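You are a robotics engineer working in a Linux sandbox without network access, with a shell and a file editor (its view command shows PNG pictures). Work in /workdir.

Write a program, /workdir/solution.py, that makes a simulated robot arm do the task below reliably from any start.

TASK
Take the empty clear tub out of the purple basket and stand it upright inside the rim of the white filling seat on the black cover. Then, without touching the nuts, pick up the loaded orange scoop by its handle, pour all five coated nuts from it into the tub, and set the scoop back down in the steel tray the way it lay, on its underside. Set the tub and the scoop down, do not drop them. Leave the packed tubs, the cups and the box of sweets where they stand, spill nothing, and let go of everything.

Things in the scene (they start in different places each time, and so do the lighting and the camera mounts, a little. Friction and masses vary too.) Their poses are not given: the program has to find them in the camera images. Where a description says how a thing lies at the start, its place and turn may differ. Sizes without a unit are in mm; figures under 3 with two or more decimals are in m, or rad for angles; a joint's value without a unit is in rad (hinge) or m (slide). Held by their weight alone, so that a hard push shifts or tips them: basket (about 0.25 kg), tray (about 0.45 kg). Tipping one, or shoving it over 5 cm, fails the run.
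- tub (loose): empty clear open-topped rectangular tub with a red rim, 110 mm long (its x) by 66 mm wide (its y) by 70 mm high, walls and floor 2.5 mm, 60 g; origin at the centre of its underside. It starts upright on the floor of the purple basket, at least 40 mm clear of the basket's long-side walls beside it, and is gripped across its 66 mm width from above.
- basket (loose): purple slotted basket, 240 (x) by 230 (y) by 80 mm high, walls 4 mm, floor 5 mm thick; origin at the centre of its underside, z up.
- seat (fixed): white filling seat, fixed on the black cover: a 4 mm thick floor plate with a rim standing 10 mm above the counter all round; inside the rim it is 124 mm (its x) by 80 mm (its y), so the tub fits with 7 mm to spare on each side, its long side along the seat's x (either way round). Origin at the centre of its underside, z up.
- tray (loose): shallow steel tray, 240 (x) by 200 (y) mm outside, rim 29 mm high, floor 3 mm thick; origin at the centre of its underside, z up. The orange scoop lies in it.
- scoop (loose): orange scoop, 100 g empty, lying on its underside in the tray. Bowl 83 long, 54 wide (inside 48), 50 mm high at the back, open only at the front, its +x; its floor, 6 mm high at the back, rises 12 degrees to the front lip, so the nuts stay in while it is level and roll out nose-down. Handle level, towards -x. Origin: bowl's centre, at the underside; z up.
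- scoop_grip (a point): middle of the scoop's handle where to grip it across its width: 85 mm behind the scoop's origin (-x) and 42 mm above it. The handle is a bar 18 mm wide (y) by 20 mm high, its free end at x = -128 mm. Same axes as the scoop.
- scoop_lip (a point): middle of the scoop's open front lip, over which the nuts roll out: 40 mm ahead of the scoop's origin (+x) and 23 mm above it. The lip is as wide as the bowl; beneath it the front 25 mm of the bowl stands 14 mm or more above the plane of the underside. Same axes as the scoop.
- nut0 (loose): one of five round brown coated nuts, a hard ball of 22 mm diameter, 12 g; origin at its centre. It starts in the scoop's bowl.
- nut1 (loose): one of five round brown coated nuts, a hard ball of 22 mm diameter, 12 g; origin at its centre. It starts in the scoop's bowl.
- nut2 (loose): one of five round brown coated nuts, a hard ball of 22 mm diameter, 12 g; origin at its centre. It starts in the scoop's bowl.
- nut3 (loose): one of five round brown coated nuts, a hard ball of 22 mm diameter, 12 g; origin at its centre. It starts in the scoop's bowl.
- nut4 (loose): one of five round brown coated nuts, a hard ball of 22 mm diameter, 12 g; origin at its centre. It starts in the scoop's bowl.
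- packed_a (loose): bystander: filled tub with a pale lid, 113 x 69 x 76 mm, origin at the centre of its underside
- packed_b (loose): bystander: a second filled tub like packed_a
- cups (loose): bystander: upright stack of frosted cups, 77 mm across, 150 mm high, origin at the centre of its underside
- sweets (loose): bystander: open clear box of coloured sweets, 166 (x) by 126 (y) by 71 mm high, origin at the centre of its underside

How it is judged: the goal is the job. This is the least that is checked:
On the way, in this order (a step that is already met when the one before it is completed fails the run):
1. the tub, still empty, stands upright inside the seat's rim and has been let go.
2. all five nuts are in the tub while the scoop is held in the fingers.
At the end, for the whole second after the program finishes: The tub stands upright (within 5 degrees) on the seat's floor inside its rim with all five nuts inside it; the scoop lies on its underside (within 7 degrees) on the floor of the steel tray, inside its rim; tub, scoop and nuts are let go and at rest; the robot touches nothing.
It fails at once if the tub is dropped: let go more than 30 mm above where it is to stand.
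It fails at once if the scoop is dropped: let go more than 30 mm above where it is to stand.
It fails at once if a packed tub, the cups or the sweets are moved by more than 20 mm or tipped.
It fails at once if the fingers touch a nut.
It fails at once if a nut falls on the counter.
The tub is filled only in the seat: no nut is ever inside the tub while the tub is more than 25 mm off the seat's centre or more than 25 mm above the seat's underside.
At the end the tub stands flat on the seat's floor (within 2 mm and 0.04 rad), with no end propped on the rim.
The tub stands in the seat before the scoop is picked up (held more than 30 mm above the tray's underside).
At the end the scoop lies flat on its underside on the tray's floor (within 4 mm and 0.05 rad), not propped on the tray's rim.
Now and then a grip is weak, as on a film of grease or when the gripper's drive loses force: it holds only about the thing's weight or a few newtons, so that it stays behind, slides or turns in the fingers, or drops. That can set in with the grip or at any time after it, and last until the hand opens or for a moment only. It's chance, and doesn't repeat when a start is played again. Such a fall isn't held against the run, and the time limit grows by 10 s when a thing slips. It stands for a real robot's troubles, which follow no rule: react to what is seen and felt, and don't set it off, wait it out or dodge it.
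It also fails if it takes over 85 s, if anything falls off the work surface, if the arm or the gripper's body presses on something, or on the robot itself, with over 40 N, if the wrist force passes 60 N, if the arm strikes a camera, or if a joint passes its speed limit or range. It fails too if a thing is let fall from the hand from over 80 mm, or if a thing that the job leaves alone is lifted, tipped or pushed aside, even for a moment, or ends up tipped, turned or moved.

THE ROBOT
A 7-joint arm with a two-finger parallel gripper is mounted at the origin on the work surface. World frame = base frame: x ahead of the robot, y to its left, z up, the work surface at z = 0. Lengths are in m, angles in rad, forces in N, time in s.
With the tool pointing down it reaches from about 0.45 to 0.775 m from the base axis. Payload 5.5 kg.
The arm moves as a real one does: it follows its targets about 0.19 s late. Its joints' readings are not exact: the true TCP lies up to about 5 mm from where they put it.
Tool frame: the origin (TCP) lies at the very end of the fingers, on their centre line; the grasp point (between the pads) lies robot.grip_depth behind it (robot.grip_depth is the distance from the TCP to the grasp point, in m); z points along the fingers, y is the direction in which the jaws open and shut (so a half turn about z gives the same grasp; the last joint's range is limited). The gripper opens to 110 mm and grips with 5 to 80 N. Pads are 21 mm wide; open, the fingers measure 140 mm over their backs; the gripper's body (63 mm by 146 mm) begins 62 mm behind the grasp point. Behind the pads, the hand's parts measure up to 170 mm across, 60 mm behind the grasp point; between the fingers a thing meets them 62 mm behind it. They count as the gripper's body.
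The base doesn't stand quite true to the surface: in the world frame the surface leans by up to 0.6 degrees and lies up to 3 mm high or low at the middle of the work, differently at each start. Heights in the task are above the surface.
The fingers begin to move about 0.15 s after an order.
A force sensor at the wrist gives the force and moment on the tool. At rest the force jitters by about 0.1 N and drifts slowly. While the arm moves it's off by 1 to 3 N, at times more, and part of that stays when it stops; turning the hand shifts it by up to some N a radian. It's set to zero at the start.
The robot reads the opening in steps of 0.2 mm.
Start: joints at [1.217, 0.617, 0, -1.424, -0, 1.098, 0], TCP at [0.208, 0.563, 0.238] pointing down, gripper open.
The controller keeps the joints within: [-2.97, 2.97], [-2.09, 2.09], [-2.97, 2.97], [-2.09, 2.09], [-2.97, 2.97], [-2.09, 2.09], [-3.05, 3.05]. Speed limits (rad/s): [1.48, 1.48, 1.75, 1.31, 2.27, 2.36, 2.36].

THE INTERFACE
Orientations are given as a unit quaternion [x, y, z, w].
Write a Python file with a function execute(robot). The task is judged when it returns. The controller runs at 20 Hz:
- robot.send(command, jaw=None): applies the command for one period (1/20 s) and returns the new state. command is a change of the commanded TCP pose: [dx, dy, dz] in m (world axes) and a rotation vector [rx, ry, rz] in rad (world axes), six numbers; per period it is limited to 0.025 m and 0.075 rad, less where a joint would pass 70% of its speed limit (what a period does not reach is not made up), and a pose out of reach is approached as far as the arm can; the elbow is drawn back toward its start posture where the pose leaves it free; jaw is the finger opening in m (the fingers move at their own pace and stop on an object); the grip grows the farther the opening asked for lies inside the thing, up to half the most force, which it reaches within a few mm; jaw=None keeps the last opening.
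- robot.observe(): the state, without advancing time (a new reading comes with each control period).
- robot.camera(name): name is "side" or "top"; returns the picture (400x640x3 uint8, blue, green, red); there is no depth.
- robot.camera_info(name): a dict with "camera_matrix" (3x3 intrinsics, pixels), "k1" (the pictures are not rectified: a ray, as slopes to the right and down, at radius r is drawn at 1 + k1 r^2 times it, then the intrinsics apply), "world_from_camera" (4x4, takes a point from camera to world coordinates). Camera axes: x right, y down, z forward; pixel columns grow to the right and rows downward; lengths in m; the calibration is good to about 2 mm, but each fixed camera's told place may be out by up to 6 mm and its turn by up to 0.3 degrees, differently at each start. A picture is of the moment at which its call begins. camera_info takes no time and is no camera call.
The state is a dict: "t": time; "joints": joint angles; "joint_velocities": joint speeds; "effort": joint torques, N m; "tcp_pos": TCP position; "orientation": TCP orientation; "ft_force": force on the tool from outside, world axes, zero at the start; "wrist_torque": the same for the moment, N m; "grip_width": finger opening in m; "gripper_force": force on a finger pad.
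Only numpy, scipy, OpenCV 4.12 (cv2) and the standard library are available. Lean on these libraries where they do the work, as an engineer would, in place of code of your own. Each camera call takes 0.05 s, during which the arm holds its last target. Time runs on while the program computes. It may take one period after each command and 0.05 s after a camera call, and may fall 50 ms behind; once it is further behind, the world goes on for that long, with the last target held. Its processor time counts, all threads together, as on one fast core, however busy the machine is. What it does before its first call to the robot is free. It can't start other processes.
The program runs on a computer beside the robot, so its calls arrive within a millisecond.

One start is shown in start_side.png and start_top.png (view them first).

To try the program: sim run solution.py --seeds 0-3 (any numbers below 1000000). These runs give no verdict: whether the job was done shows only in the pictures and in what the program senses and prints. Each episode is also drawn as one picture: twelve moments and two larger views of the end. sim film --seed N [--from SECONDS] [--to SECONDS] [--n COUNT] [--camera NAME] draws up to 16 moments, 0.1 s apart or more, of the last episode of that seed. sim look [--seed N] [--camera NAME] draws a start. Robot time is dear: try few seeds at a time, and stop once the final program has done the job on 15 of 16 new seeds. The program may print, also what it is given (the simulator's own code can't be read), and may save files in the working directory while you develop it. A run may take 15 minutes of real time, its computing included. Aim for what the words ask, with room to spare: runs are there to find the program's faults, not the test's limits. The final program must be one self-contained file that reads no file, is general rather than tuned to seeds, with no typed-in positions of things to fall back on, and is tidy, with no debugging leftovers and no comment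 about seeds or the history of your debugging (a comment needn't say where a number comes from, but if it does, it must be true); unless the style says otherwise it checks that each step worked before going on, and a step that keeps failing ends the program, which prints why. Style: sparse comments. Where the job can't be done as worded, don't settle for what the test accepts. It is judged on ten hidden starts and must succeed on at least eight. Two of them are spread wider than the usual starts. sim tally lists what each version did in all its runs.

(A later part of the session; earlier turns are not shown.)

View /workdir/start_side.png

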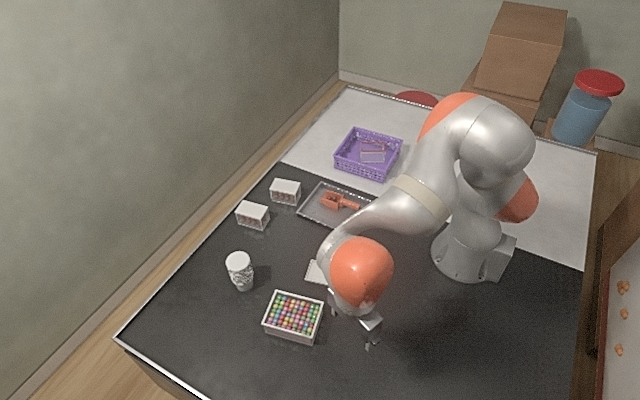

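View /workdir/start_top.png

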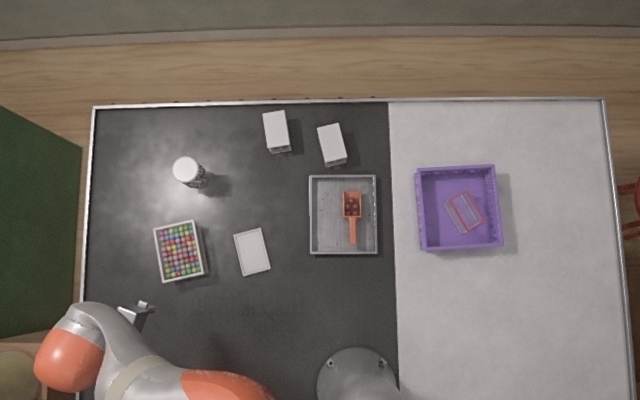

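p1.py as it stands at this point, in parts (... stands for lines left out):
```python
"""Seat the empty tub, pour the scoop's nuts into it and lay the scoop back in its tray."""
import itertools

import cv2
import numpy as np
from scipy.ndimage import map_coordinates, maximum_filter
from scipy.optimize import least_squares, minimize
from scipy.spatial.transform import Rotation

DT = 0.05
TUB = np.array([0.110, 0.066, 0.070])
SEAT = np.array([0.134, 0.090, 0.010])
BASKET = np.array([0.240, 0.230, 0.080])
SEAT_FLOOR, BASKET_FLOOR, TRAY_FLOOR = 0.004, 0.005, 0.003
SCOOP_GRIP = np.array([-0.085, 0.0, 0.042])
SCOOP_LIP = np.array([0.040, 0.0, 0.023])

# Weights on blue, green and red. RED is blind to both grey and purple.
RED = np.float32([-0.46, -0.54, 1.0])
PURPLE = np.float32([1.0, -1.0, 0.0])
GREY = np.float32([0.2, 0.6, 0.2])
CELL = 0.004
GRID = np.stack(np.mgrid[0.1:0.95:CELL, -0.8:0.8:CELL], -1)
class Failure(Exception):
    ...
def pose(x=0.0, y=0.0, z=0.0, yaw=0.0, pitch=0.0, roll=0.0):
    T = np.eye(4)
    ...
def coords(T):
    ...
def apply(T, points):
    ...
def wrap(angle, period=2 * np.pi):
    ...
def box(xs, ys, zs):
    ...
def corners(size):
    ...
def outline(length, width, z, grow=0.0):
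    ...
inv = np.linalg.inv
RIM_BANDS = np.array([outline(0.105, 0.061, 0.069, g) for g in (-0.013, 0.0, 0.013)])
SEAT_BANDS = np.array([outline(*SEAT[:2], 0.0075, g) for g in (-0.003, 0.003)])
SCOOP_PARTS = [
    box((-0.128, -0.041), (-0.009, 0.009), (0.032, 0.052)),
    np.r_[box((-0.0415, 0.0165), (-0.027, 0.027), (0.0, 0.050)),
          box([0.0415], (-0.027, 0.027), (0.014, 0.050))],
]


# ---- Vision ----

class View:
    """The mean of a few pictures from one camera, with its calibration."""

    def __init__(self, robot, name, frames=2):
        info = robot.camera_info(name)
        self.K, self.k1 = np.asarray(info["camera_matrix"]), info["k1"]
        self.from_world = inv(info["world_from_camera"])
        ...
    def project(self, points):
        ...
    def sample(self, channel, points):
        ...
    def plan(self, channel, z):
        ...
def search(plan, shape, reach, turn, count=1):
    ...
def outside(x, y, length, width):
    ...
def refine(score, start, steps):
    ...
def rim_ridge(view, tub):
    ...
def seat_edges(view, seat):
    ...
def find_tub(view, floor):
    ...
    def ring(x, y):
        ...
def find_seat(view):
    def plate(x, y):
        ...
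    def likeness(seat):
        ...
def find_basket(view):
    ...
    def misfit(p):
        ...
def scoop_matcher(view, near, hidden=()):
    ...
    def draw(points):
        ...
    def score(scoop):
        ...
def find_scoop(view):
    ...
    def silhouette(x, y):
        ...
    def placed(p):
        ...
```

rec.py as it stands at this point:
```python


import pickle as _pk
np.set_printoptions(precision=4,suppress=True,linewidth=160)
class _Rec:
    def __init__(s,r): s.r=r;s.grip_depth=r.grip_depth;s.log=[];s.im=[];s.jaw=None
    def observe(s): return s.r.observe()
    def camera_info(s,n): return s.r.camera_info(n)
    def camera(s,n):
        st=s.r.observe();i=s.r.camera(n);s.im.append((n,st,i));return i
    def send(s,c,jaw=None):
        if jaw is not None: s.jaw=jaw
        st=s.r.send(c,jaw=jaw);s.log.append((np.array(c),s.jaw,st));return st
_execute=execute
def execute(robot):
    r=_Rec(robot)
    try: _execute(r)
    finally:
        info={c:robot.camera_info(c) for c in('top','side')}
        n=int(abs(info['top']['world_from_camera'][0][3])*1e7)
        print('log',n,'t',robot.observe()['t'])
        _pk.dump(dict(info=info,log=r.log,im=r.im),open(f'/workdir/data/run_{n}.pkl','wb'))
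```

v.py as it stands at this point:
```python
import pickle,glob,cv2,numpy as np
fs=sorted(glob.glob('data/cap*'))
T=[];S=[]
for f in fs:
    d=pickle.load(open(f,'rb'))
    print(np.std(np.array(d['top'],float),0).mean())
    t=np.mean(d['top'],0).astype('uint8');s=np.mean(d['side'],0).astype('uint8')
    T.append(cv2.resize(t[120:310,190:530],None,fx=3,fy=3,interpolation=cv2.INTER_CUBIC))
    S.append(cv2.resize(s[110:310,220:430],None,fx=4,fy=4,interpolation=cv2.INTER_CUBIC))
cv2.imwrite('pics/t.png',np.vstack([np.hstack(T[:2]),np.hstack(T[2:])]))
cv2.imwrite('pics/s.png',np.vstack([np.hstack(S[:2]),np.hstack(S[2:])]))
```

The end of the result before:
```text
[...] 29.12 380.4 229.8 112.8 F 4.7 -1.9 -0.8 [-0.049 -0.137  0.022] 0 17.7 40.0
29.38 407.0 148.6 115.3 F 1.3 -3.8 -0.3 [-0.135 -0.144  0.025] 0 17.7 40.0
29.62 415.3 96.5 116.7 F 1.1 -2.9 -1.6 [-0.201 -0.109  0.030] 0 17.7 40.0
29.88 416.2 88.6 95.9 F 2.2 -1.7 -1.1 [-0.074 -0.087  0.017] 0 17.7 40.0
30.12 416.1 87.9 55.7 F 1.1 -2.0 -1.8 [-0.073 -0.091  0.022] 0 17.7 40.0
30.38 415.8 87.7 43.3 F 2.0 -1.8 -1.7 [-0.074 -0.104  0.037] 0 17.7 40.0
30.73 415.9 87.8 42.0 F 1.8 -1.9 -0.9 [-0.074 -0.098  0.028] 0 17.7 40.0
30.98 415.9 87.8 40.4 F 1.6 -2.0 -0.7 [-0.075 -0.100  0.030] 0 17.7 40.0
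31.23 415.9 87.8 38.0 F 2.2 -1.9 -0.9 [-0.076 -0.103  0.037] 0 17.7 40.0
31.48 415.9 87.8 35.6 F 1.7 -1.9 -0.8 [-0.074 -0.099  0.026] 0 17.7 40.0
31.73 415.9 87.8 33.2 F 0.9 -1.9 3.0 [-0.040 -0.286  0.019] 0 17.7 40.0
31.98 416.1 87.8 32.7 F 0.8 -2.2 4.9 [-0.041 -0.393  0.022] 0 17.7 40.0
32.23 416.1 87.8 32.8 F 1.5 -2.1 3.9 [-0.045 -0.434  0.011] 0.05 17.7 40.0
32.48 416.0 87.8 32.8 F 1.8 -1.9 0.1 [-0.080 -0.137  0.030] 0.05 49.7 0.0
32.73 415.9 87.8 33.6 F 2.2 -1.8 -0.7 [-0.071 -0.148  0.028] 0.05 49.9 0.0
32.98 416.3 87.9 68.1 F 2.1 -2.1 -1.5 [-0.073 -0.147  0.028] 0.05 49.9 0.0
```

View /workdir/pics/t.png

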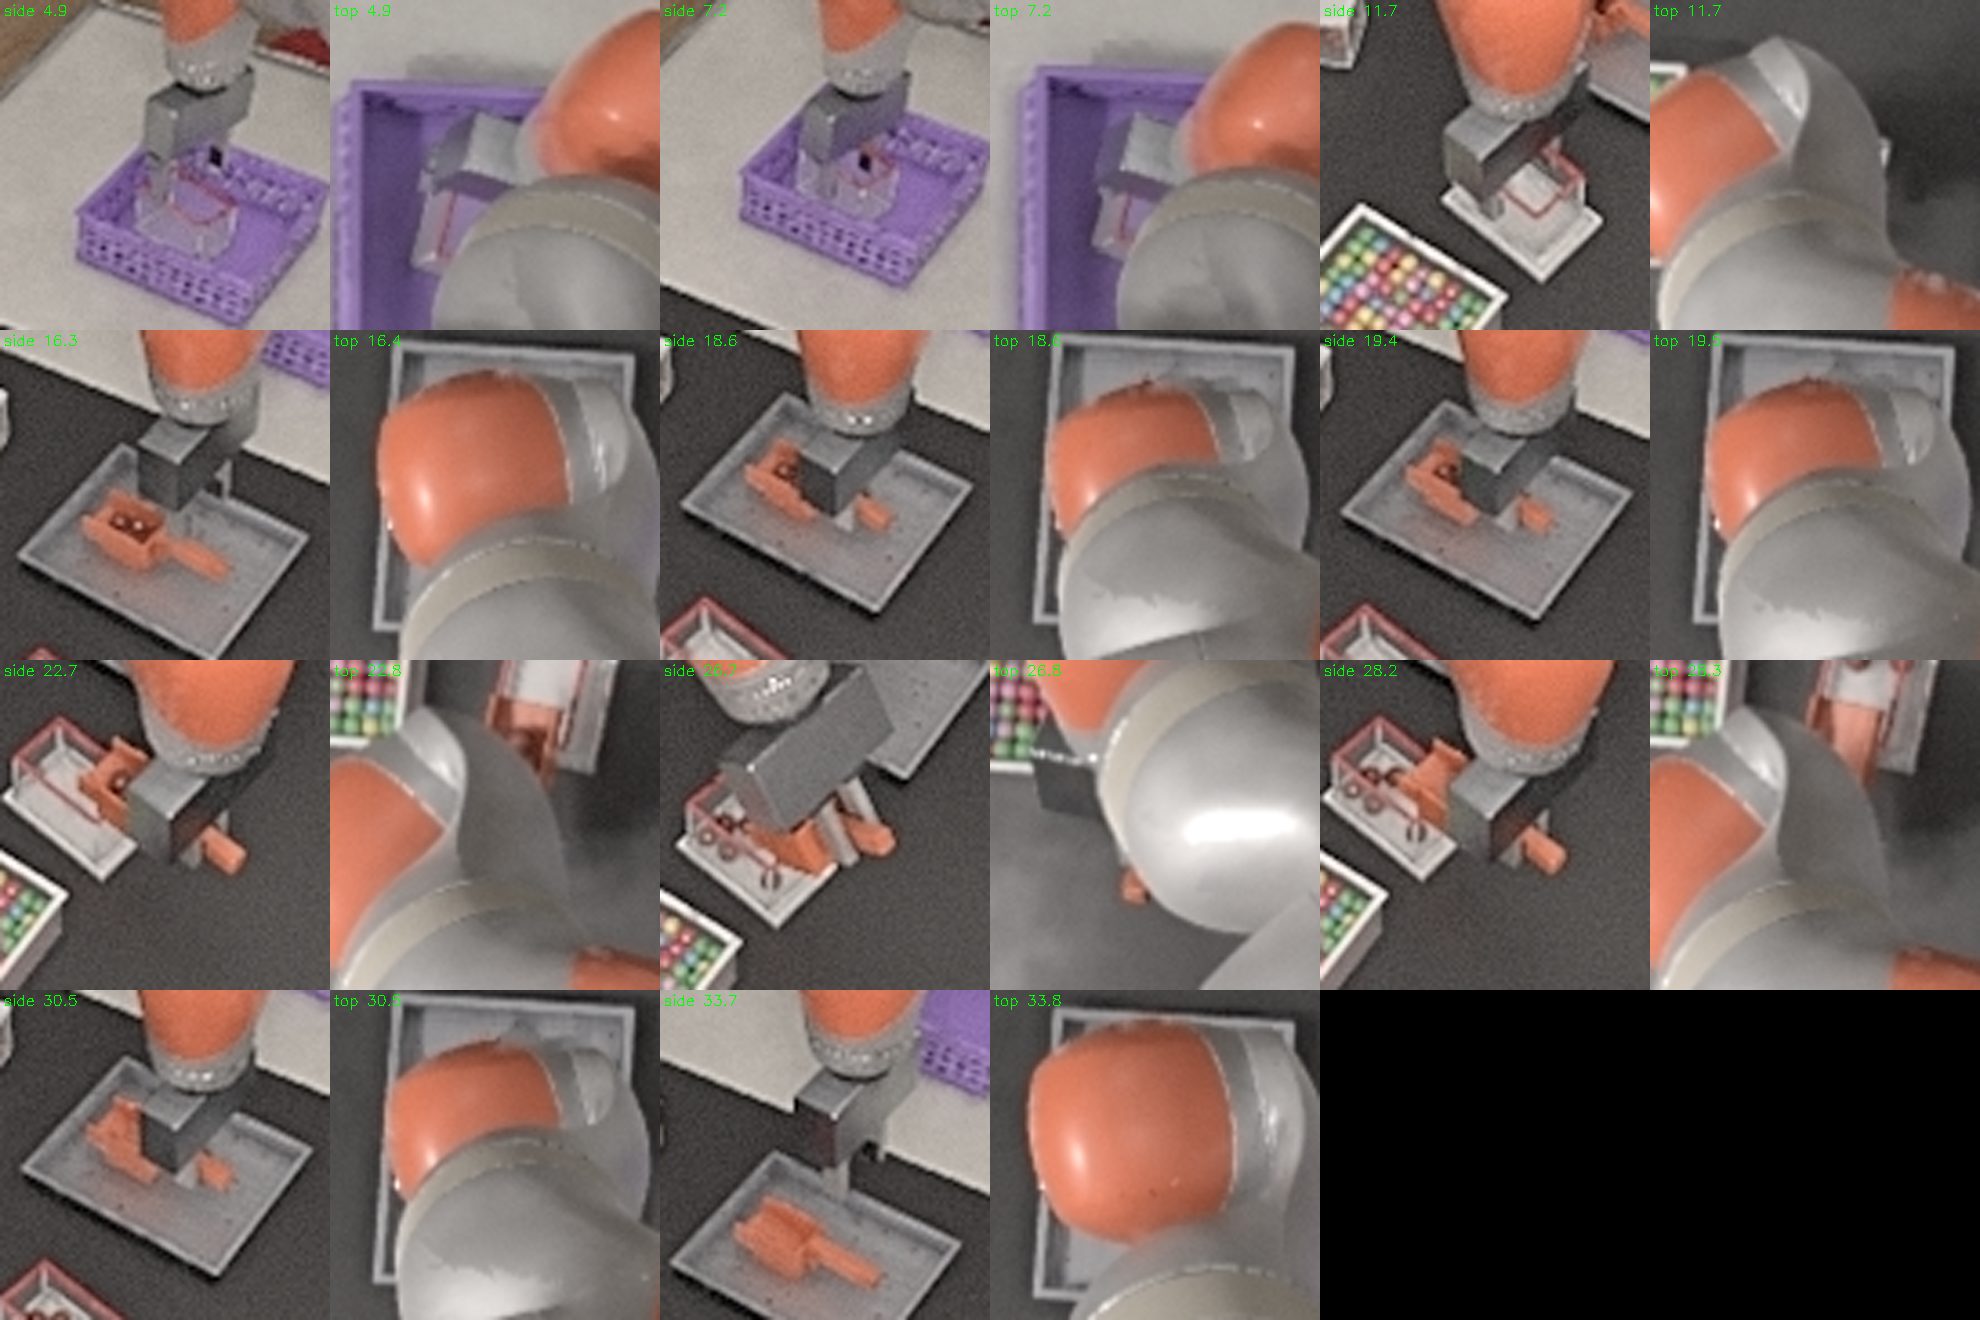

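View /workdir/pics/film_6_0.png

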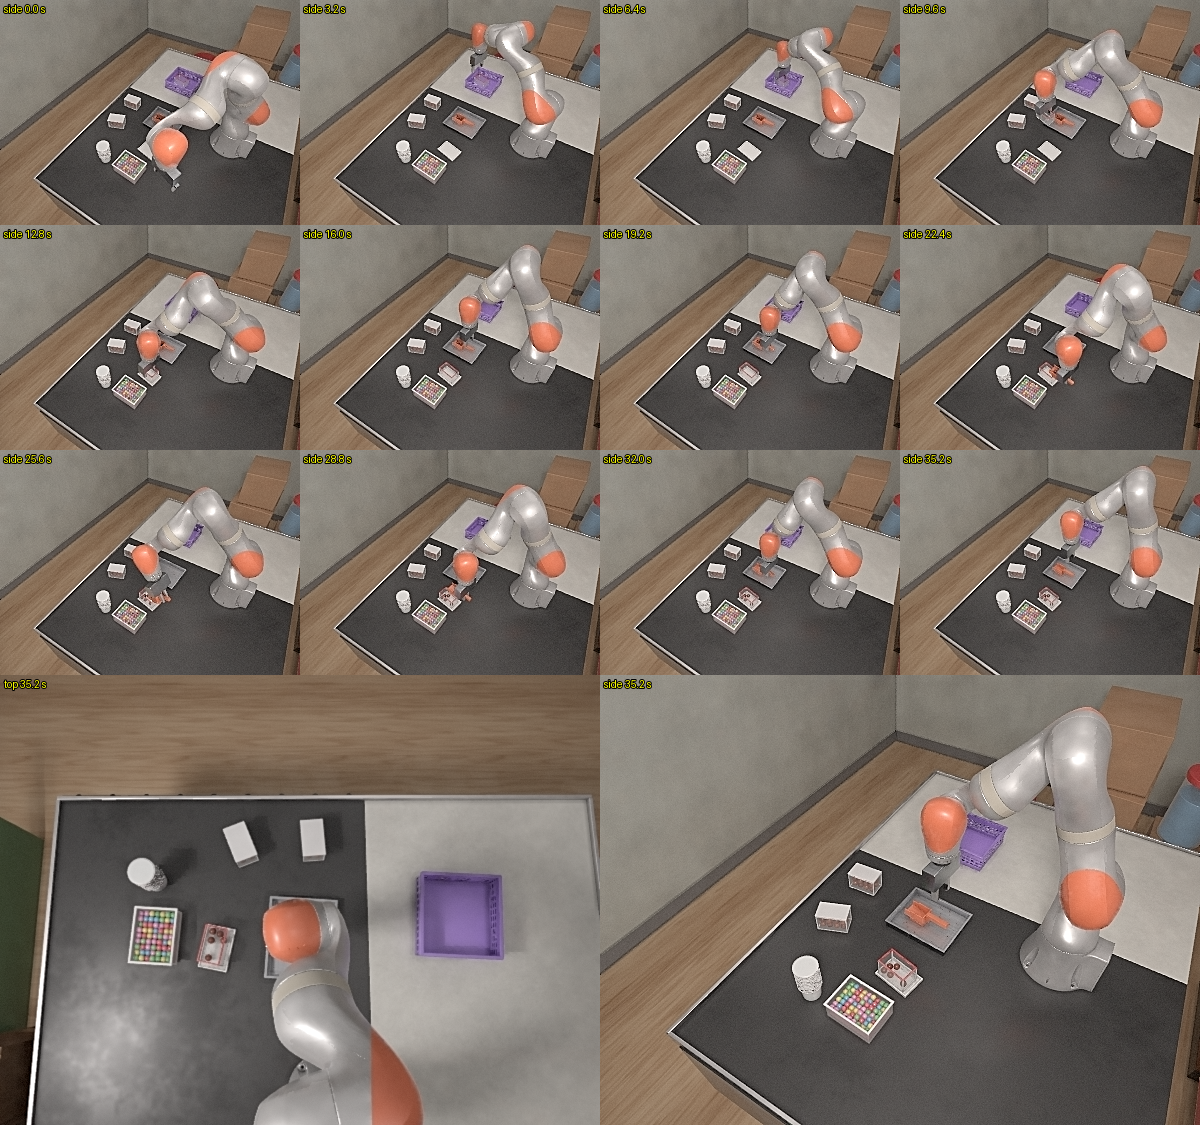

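```bash
cd /workdir; cat >> p1.py <<'E'


def find_cups(view):
    """Where the top of the stack of cups is."""
    def disc(x, y):
        d = np.hypot(x, y) - CUPS_RADIUS
        return np.where(abs(d) < 0.010, -d, 0)

    def contrast(p):
        inner, outer = (view.sample(view.grey, [*p, CUPS_HEIGHT] + (CUPS_RADIUS + g) * CIRCLE) for g in (-0.004, 0.004))
        return np.sort(inner - outer)[:len(CIRCLE) * 2 // 3].mean()

    starts = search(view.plan(view.grey, CUPS_HEIGHT), disc, 0.05, 0.1, 10)
    return max((refine(contrast, s[:2], [0.003, 0.003]) for s in starts), key=lambda fit: fit[1])[0]


def best_shift(score, reach):
    """The level shift within `reach` that scores highest, and its score."""
    steps = np.arange(-reach, reach + 1e-6, 0.004)
    start = max(itertools.product(steps, steps), key=lambda p: score(pose(*p)))
    p, best = refine(lambda p: score(pose(*p)), np.array(start), [0.002, 0.002])
    return pose(*p), best


def seat_shift(view, seat):
    return best_shift(lambda S: np.tanh(seat_edges(view, S @ seat) / 60).mean(), 0.024)[0]


def held_tub_shift(view, tub, hand):
    """How far from `tub` the tub in the hand appears, or None if it does not show."""
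    uv = view.project(apply(tub, RIM_BANDS[1]))
    clear = np.all([Delaunay(view.project(apply(hand, part))).find_simplex(uv) < 0 for part in HAND_BODY], 0)
    shift, score = best_shift(lambda S: rim_ridge(view, S @ tub)[clear].sum() / max(clear.sum(), 8), 0.028)
    print('held tub', shift[:2, 3], score, clear.sum(1))  #DBG
    return shift if score > 4 else None
E
python3 - <<'E'
s=open('/workdir/p1.py').read()
s=s.replace("from scipy.spatial.transform","from scipy.spatial import Delaunay\nfrom scipy.spatial.transform")
s=s.replace("SCOOP_GRIP =","CUPS_RADIUS, CUPS_HEIGHT = 0.0385, 0.150\nSCOOP_GRIP =")
s=s.replace("\n\n# ---- Vision","""CIRCLE = np.array([[np.cos(a), np.sin(a), 0] for a in np.arange(36) * np.pi / 18])
HAND_BODY = [box((-0.035, 0.035), (-0.077, 0.077), (0.058, 0.14)),
             np.r_[0.05 * CIRCLE + [0, 0, 0.15], 0.075 * CIRCLE + [0, 0, 0.22], 0.08 * CIRCLE + [0, 0, 0.35]]]


# ---- Vision""",1)
open('/workdir/p1.py','w').write(s)
E
cat > t2.py <<'E'
import pickle,time
exec(open('p1.py').read())
np.set_printoptions(precision=4,suppress=True)
class R:
    def __init__(s,i,im): s.i=i;s.im=im
    def camera_info(s,n): return s.i
    def camera(s,n): return s.im
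def H(s):
    T=pose(*s['tcp_pos']);T[:3,:3]=Rotation.from_quat(s['orientation']).as_matrix();return T@inv(pose(z=-.0125,pitch=np.pi))
for n in (3499355,3429176):
    d=pickle.load(open(f'data/run_{n}.pkl','rb'))
    S=[(View(R(d['info'][c],i),c,1),H(s)) for c,s,i in d['im'] if c=='side']
    top=View(R(d['info']['top'],d['im'][0][2]),'top',1);seat=find_seat(top)
    t=time.process_time();ss=seat_shift(S[0][0],seat);print(ss[:2,3],time.process_time()-t)
    held_tub_shift(S[1][0],S[1][1]@pose(z=-.046),S[1][1])
    tub=S[2][1]@pose(z=-.046);tub[2,3]-={3499355:.003,3429176:.006}[n]
    sh=held_tub_shift(S[2][0],tub,S[2][1]);print('rel',coords(inv(ss@seat)@sh@tub))
    g=pose(*SCOOP_GRIP,pitch=.05);F=box((-.014,.014),(-.026,.026),(-.013,.06))
    v,h=S[4];m=scoop_matcher(v,h@inv(g),[apply(h,p) for p in HAND_BODY+[F]])
    p,sc=refine(lambda p:m(pose(*p)@h@inv(g)),np.zeros(2),[.004,.004]);print(p,sc);O=pose(*p)
    for v,h in S[4:10]:
        t=time.process_time();h=O@h;m=scoop_matcher(v,h@inv(g),[apply(h,p) for p in HAND_BODY+[F]])
        print(refine(lambda p:m(h@pose(p[0],0,p[1],pitch=p[2])@inv(g)),np.zeros(3),[.003,.003,.06]),m(h@inv(g)),time.process_time()-t)
E
python3 t2.py; mkdir -p looks; for i in $(seq 20 59); do f=$(sim look --seed $i --camera top | sed 's/picture: //'); mv $f looks/$i.png; done; for i in $(seq 2 13); do cp pics/look_$i.png looks/$((i+4)).png; done
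cat > t3.py <<'E'
import pickle,glob,io,contextlib
exec(open('p1.py').read())
np.set_printoptions(precision=3,suppress=True,linewidth=200)
class R:
    def __init__(s,i,im): s.i=i;s.im=im
    def camera_info(s,n): return s.i
    def camera(s,n): return s.im
info=pickle.load(open('data/cap_3427058.pkl','rb'))['top_info'];O=[]
for f in sorted(glob.glob('looks/*'),key=lambda f:int(f[6:-4])):
    v=View(R(info,cv2.imread(f)),'top',1)
    with contextlib.redirect_stdout(io.StringIO()) as o: tub=find_tub(v,.005);seat=find_seat(v);sc=find_scoop(v);c=find_cups(v)
    print(f[6:-4],o.getvalue().split('\n')[0],'rim %.0f'%rim_ridge(v,tub).mean(1).min(),'tub r %.2f'%np.hypot(*tub[:2,3]),'seat',coords(seat)[[0,1,3]],'scoop',coords(sc)[[0,1,3]],'cups',apply(inv(seat),[*c,0])[:2])
    im=v.image.astype('uint8')
    for P in(apply(tub,RIM_BANDS[1]),apply(seat,outline(*SEAT)),[*c,.15]+.0385*CIRCLE):
        for p in v.project(P.reshape(-1,3)): cv2.circle(im,tuple(np.rint(p).astype(int)),1,(0,255,0),-1)
    O.append(cv2.resize(im[100:320,130:560],None,fx=.65,fy=.65,interpolation=cv2.INTER_AREA))
O+=[O[0]*0]*(-len(O)%7)
cv2.imwrite('pics/t.png',np.vstack([np.hstack(O[i:i+7]) for i in range(0,len(O),7)]))
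E
python3 t3.py
```

View /workdir/pics/t.png

```text
seat [  49.  -81. -132.]
[-0.0101 -0.0014] 0.012958574999999861
held tub [-0.0055  0.015 ] 6.243196105957031 [16  0  7  7]
held tub [-0.0047  0.0023] 17.800841111403244 [16  0  5  5]
rel [ 0.0046  0.0046  0.0186  0.0003 -0.0001  0.0001]
[-0.0111  0.0066] 0.8214690685272217
(array([0.0027, 0.0044, 0.1347]), np.float64(0.8334588408470154)) 0.808075 0.02514513000000007
(array([0.0011, 0.0041, 0.1134]), np.float64(0.8345553278923035)) 0.8160221 0.031785061999999975
(array([0.0029, 0.0102, 0.0851]), np.float64(0.8607052564620972)) 0.8195065 0.03796471499999998
(array([0.0014, 0.0105, 0.033 ]), np.float64(0.8077288866043091)) 0.7059421 0.028865032000000124
(array([0.0048, 0.0097, 0.1085]), np.float64(0.8404700756072998)) 0.7897635 0.024791929999999907
(array([0.001 , 0.004 , 0.1291]), np.float64(0.8329455256462097)) 0.8100445 0.0137658650000001
seat [  45.  -55. -104.]
[ 0.0046 -0.0104] 0.011335115000000062
held tub [-0.0063 -0.0129] 6.456318126005285 [16  0  9  9]
held tub [ 0.0106 -0.0014] 15.345863342285156 [16  0  4  4]
rel [ 0.0078  0.0074  0.0164 -0.0001  0.0002 -0.    ]
[ 0.0034 -0.0037] 0.9276971220970154
(array([0.0006, 0.0005, 0.0351]), np.float64(0.9323456883430481)) 0.929692 0.023326928999999996
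(array([0.0008, 0.0006, 0.0513]), np.float64(0.9285396337509155)) 0.92256075 0.030011861999999834
(array([ 0.0071, -0.0011,  0.0273]), np.float64(0.9342671632766724)) 0.9048711 0.022765698999999806
(array([ 0.0117, -0.0024,  0.0853]), np.float64(0.9166386723518372)) 0.8420987 0.024359548999999703
(array([0.0083, 0.0012, 0.0673]), np.float64(0.9419621825218201)) 0.9043847 0.024998590000000043
(array([0.0029, 0.0019, 0.0542]), np.float64(0.928905725479126)) 0.9218313 0.024056498999999842
6 seat [ 67. -34. -39.] rim 17 tub r 0.61 seat [0.433 0.244 0.487] scoop [ 0.493 -0.046  0.039] cups [0.106 0.265]
7 seat [  79. -106. -114.] rim 15 tub r 0.59 seat [0.428 0.377 0.019] scoop [ 0.565 -0.041  0.254] cups [-0.017  0.122]
8 seat [ 82. -77. -87.] rim 17 tub r 0.61 seat [0.576 0.353 0.008] scoop [0.528 0.052 0.072] cups [-0.19   0.174]
9 seat [ 43. -25. -79.] rim 14 tub r 0.59 seat [ 0.457  0.346 -0.099] scoop [0.517 0.113 0.214] cups [0.103 0.209]
10 seat [ 29. -71. -80.] rim 8 tub r 0.53 seat [0.518 0.347 0.068] scoop [0.582 0.097 0.283] cups [0.096 0.149]
11 seat [ 90. -47. -53.] rim 19 tub r 0.45 seat [0.462 0.231 0.245] scoop [ 0.59  -0.009  0.126] cups [0.18  0.236]
12 seat [ 67. -42. -47.] rim 20 tub r 0.58 seat [0.428 0.413 0.251] scoop [ 0.596  0.146 -0.14 ] cups [0.167 0.065]
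13 seat [ 68. -36. -46.] rim 14 tub r 0.45 seat [0.598 0.322 0.482] scoop [0.557 0.064 0.009] cups [ 0.053 -0.137]
14 seat [ 77. -45. -70.] rim 17 tub r 0.50 seat [ 0.53   0.29  -0.146] scoop [ 0.592  0.057 -0.087] cups [0.073 0.245]
15 seat [ 64. -43. -58.] rim 17 tub r 0.58 seat [0.433 0.414 0.482] scoop [0.53  0.126 0.322] cups [ 0.241 -0.011]
16 seat [ 96. -41. -48.] rim 16 tub r 0.53 seat [0.34  0.204 0.402] scoop [0.535 0.013 0.038] cups [0.198 0.279]
17 seat [  66.  -76. -171.] rim 16 tub r 0.60 seat [0.547 0.272 0.289] scoop [ 0.544  0.028 -0.25 ] cups [0.142 0.18 ]
20 seat [ 87. -24. -63.] rim 13 tub r 0.63 seat [0.491 0.299 0.043] scoop [ 0.545 -0.047 -0.101] cups [-0.046  0.239]
21 seat [  36. -160. -163.] rim 14 tub r 0.69 seat [0.54  0.265 0.379] scoop [0.508 0.025 0.004] cups [-0.036  0.278]
22 seat [  58.    0. -145.] rim 17 tub r 0.60 seat [ 0.4    0.276 -0.129] scoop [0.575 0.012 0.3  ] cups [-0.072  0.272]
23 seat [ 74. -51. -51.] rim 16 tub r 0.66 seat [0.446 0.33  0.081] scoop [0.64  0.007 0.107] cups [-0.01   0.201]
24 seat [  57. -127. -138.] rim 15 tub r 0.59 seat [0.572 0.306 0.127] scoop [ 0.483  0.027 -0.146] cups [0.085 0.219]
25 seat [ 54. -17. -67.] rim 17 tub r 0.68 seat [0.411 0.332 0.581] scoop [0.644 0.035 0.026] cups [0.106 0.16 ]
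26 seat [ 81. -41. -75.] rim 16 tub r 0.67 seat [0.596 0.135 0.074] scoop [ 0.55  -0.066  0.155] cups [0.071 0.408]
27 seat [  67.  -48. -130.] rim 19 tub r 0.66 seat [ 0.557  0.287 -0.047] scoop [ 0.598  0.066 -0.045] cups [0.078 0.237]
28 seat [ 69. -47. -52.] rim 18 tub r 0.62 seat [0.413 0.208 0.471] scoop [ 0.623  0.042 -0.257] cups [0.293 0.243]
29 seat [ 68. -50. -54.] rim 16 tub r 0.63 seat [0.35  0.248 0.339] scoop [ 0.484 -0.083  0.201] cups [0.302 0.181]
30 seat [ 61. -23. -45.] rim 17 tub r 0.67 seat [0.499 0.278 0.366] scoop [0.498 0.039 0.308] cups [0.135 0.206]
31 seat [ 99. -49. -56.] rim 19 tub r 0.52 seat [0.642 0.215 0.582] scoop [0.475 0.027 0.11 ] cups [0.134 0.304]
32 seat [ 44. -73. -89.] rim 17 tub r 0.64 seat [0.441 0.367 0.282] scoop [ 0.62   0.118 -0.089] cups [0.    0.163]
33 seat [ 42. -23. -59.] rim 16 tub r 0.64 seat [ 0.371  0.285 -0.159] scoop [0.507 0.051 0.03 ] cups [0.241 0.247]
34 seat [ 62. -39. -45.] rim 14 tub r 0.52 seat [0.441 0.291 0.345] scoop [ 0.483 -0.001  0.333] cups [0.047 0.185]
35 seat [ 21. -69. -73.] rim 16 tub r 0.66 seat [ 0.446  0.219 -0.031] scoop [ 0.639 -0.011 -0.237] cups [0.173 0.274]
36 seat [  53.  -45. -141.] rim 16 tub r 0.58 seat [0.513 0.361 0.137] scoop [ 0.56  -0.003  0.101] cups [0.157 0.178]
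37 seat [ 78. -66. -91.] rim 17 tub r 0.66 seat [0.45 0.31 0.4 ] scoop [ 0.605  0.094 -0.124] cups [0.179 0.162]
38 seat [ 53. -46. -69.] rim 17 tub r 0.52 seat [ 0.469  0.238 -0.135] scoop [0.556 0.026 0.19 ] cups [0.087 0.237]
39 seat [ 74. -52. -80.] rim 18 tub r 0.53 seat [0.563 0.351 0.361] scoop [ 0.59   0.101 -0.151] cups [-0.073  0.261]
40 seat [ 80. -23. -38.] rim 13 tub r 0.56 seat [ 0.591  0.309 -0.08 ] scoop [ 0.565  0.08  -0.177] cups [-0.175  0.195]
41 seat [ 70. -59. -80.] rim 15 tub r 0.50 seat [0.404 0.273 0.509] scoop [ 0.654  0.038 -0.047] cups [0.13  0.231]
42 seat [ 43. -61. -94.] rim 16 tub r 0.57 seat [0.365 0.281 0.538] scoop [0.585 0.027 0.021] cups [0.2   0.168]
43 seat [  40. -106. -198.] rim 20 tub r 0.60 seat [0.4   0.281 0.522] scoop [ 0.61   0.104 -0.076] cups [0.306 0.132]
44 seat [ 69. -34. -47.] rim 17 tub r 0.54 seat [0.561 0.288 0.181] scoop [ 0.497  0.075 -0.208] cups [0.017 0.203]
45 seat [  79.  -78. -110.] rim 12 tub r 0.61 seat [0.521 0.237 0.496] scoop [ 0.623  0.024 -0.211] cups [0.179 0.204]
46 seat [104. -40. -94.] rim 16 tub r 0.51 seat [0.522 0.229 0.236] scoop [0.523 0.023 0.011] cups [0.132 0.291]
47 seat [ 48. -42. -44.] rim 19 tub r 0.68 seat [0.391 0.314 0.484] scoop [ 0.513  0.128 -0.125] cups [0.309 0.093]
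48 seat [  64.  -54. -118.] rim 17 tub r 0.65 seat [ 0.467  0.242 -0.135] scoop [ 0.559 -0.103 -0.132] cups [0.123 0.347]
49 seat [ 73.  -2. -69.] rim 16 tub r 0.69 seat [0.436 0.226 0.341] scoop [ 0.498 -0.092 -0.182] cups [0.072 0.276]
50 seat [  57.  -39. -108.] rim 17 tub r 0.61 seat [0.579 0.257 0.146] scoop [0.503 0.026 0.186] cups [-0.107  0.259]
51 seat [ 56. -31. -97.] rim 15 tub r 0.56 seat [0.502 0.287 0.444] scoop [0.582 0.089 0.143] cups [-0.014  0.238]
52 seat [ 70. -47. -83.] rim 17 tub r 0.68 seat [0.474 0.318 0.215] scoop [ 0.565 -0.088 -0.255] cups [-0.052  0.257]
53 seat [ 72. -59. -70.] rim 17 tub r 0.62 seat [0.592 0.288 0.088] scoop [0.529 0.002 0.265] cups [-0.171  0.303]
54 seat [ 83. -41. -48.] rim 16 tub r 0.63 seat [0.421 0.374 0.405] scoop [0.611 0.112 0.102] cups [0.285 0.072]
55 seat [ 40. -50. -85.] rim 12 tub r 0.46 seat [0.547 0.303 0.292] scoop [0.508 0.061 0.042] cups [0.095 0.173]
56 seat [ 57. -42. -70.] rim 13 tub r 0.57 seat [0.532 0.264 0.326] scoop [0.519 0.021 0.258] cups [0.109 0.234]
57 seat [  59.  -35. -101.] rim 15 tub r 0.71 seat [0.541 0.336 0.223] scoop [ 0.604 -0.054  0.066] cups [-0.104  0.205]
58 seat [ 52. -39. -63.] rim 15 tub r 0.68 seat [0.546 0.21  0.028] scoop [ 0.579 -0.024 -0.125] cups [-0.154  0.29 ]
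59 seat [ 31. -67. -74.] rim 15 tub r 0.67 seat [0.437 0.407 0.374] scoop [ 0.508  0.036 -0.146] cups [0.217 0.091]
```

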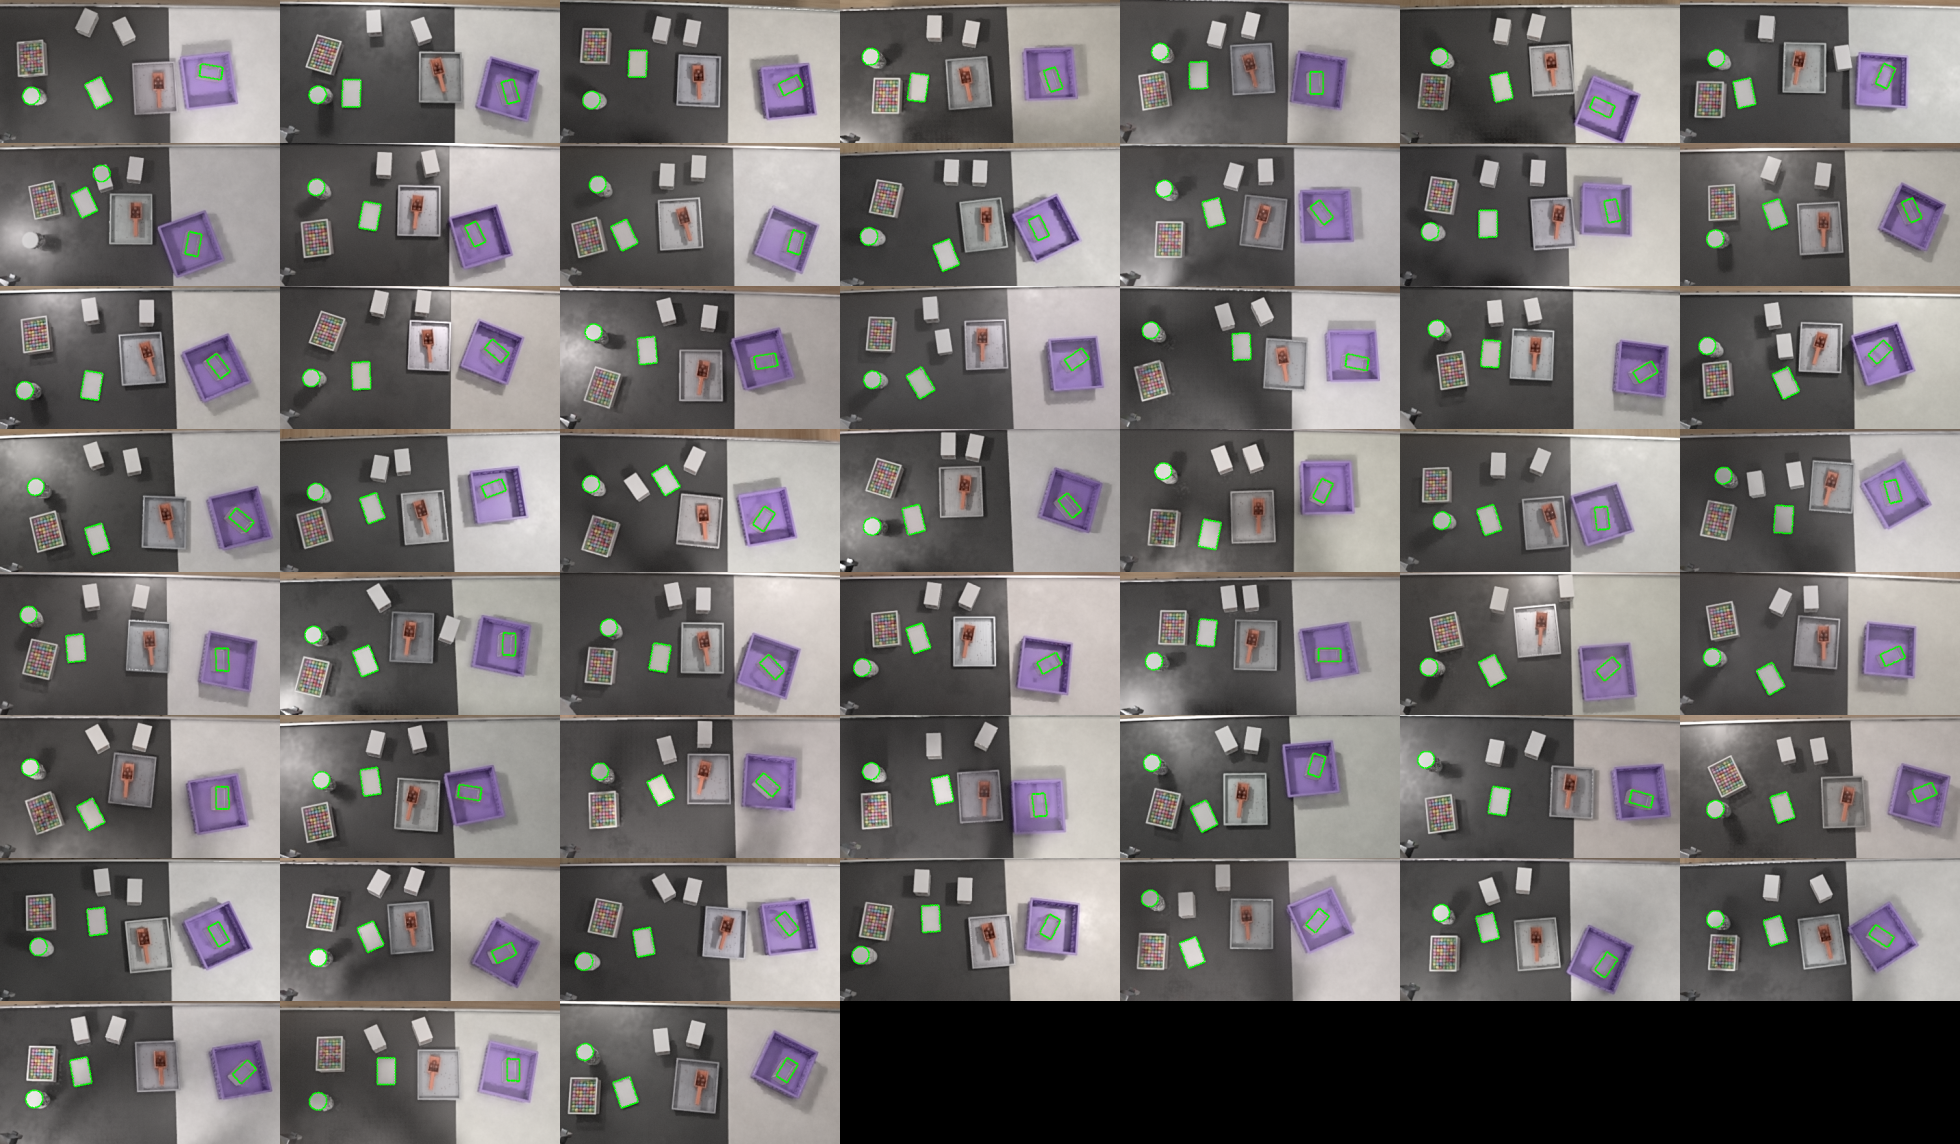

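```bash
cd /workdir; cat > t4.py <<'E'
exec(open('t2.py').read().split('for n in')[0])
rows=[]
for n,off in ((3499355,(-.008,.003)),(3429176,(.0034,-.0037))):
    d=pickle.load(open(f'data/run_{n}.pkl','rb'))
    S=[(View(R(d['info'][c],i),c,1),H(s)) for c,s,i in d['im'] if c=='side']
    g=pose(*SCOOP_GRIP,pitch=.05);A=[];B=[]
    for k in(10,4,6,7,8):
        v,h=S[k];h=pose(*off)@h;sc=h@inv(g) if k<10 else pose(*off)@S[4][1]@inv(g)
        c=np.rint(v.project(apply(sc,[-.045,0,.03])))
        for L,im in((A,v.image),(B,np.dstack([v.red*2+30]*3))):
            o=cv2.resize(cv2.getRectSubPix(im,(73,73),tuple(c)),(400,400),interpolation=cv2.INTER_CUBIC).clip(0,255).astype('uint8')
            for P in [apply(sc,p) for p in SCOOP_PARTS]+[apply(h,p) for p in HAND_BODY]:
                cv2.polylines(o,[cv2.convexHull(np.int32((v.project(P)-c+36.5)*400/73))],True,(0,255,0))
            L.append(o)
    rows+=[np.hstack(A),np.hstack(B)]
cv2.imwrite('pics/t.png',np.vstack(rows))
E
python3 t4.py
```

View /workdir/pics/t.png

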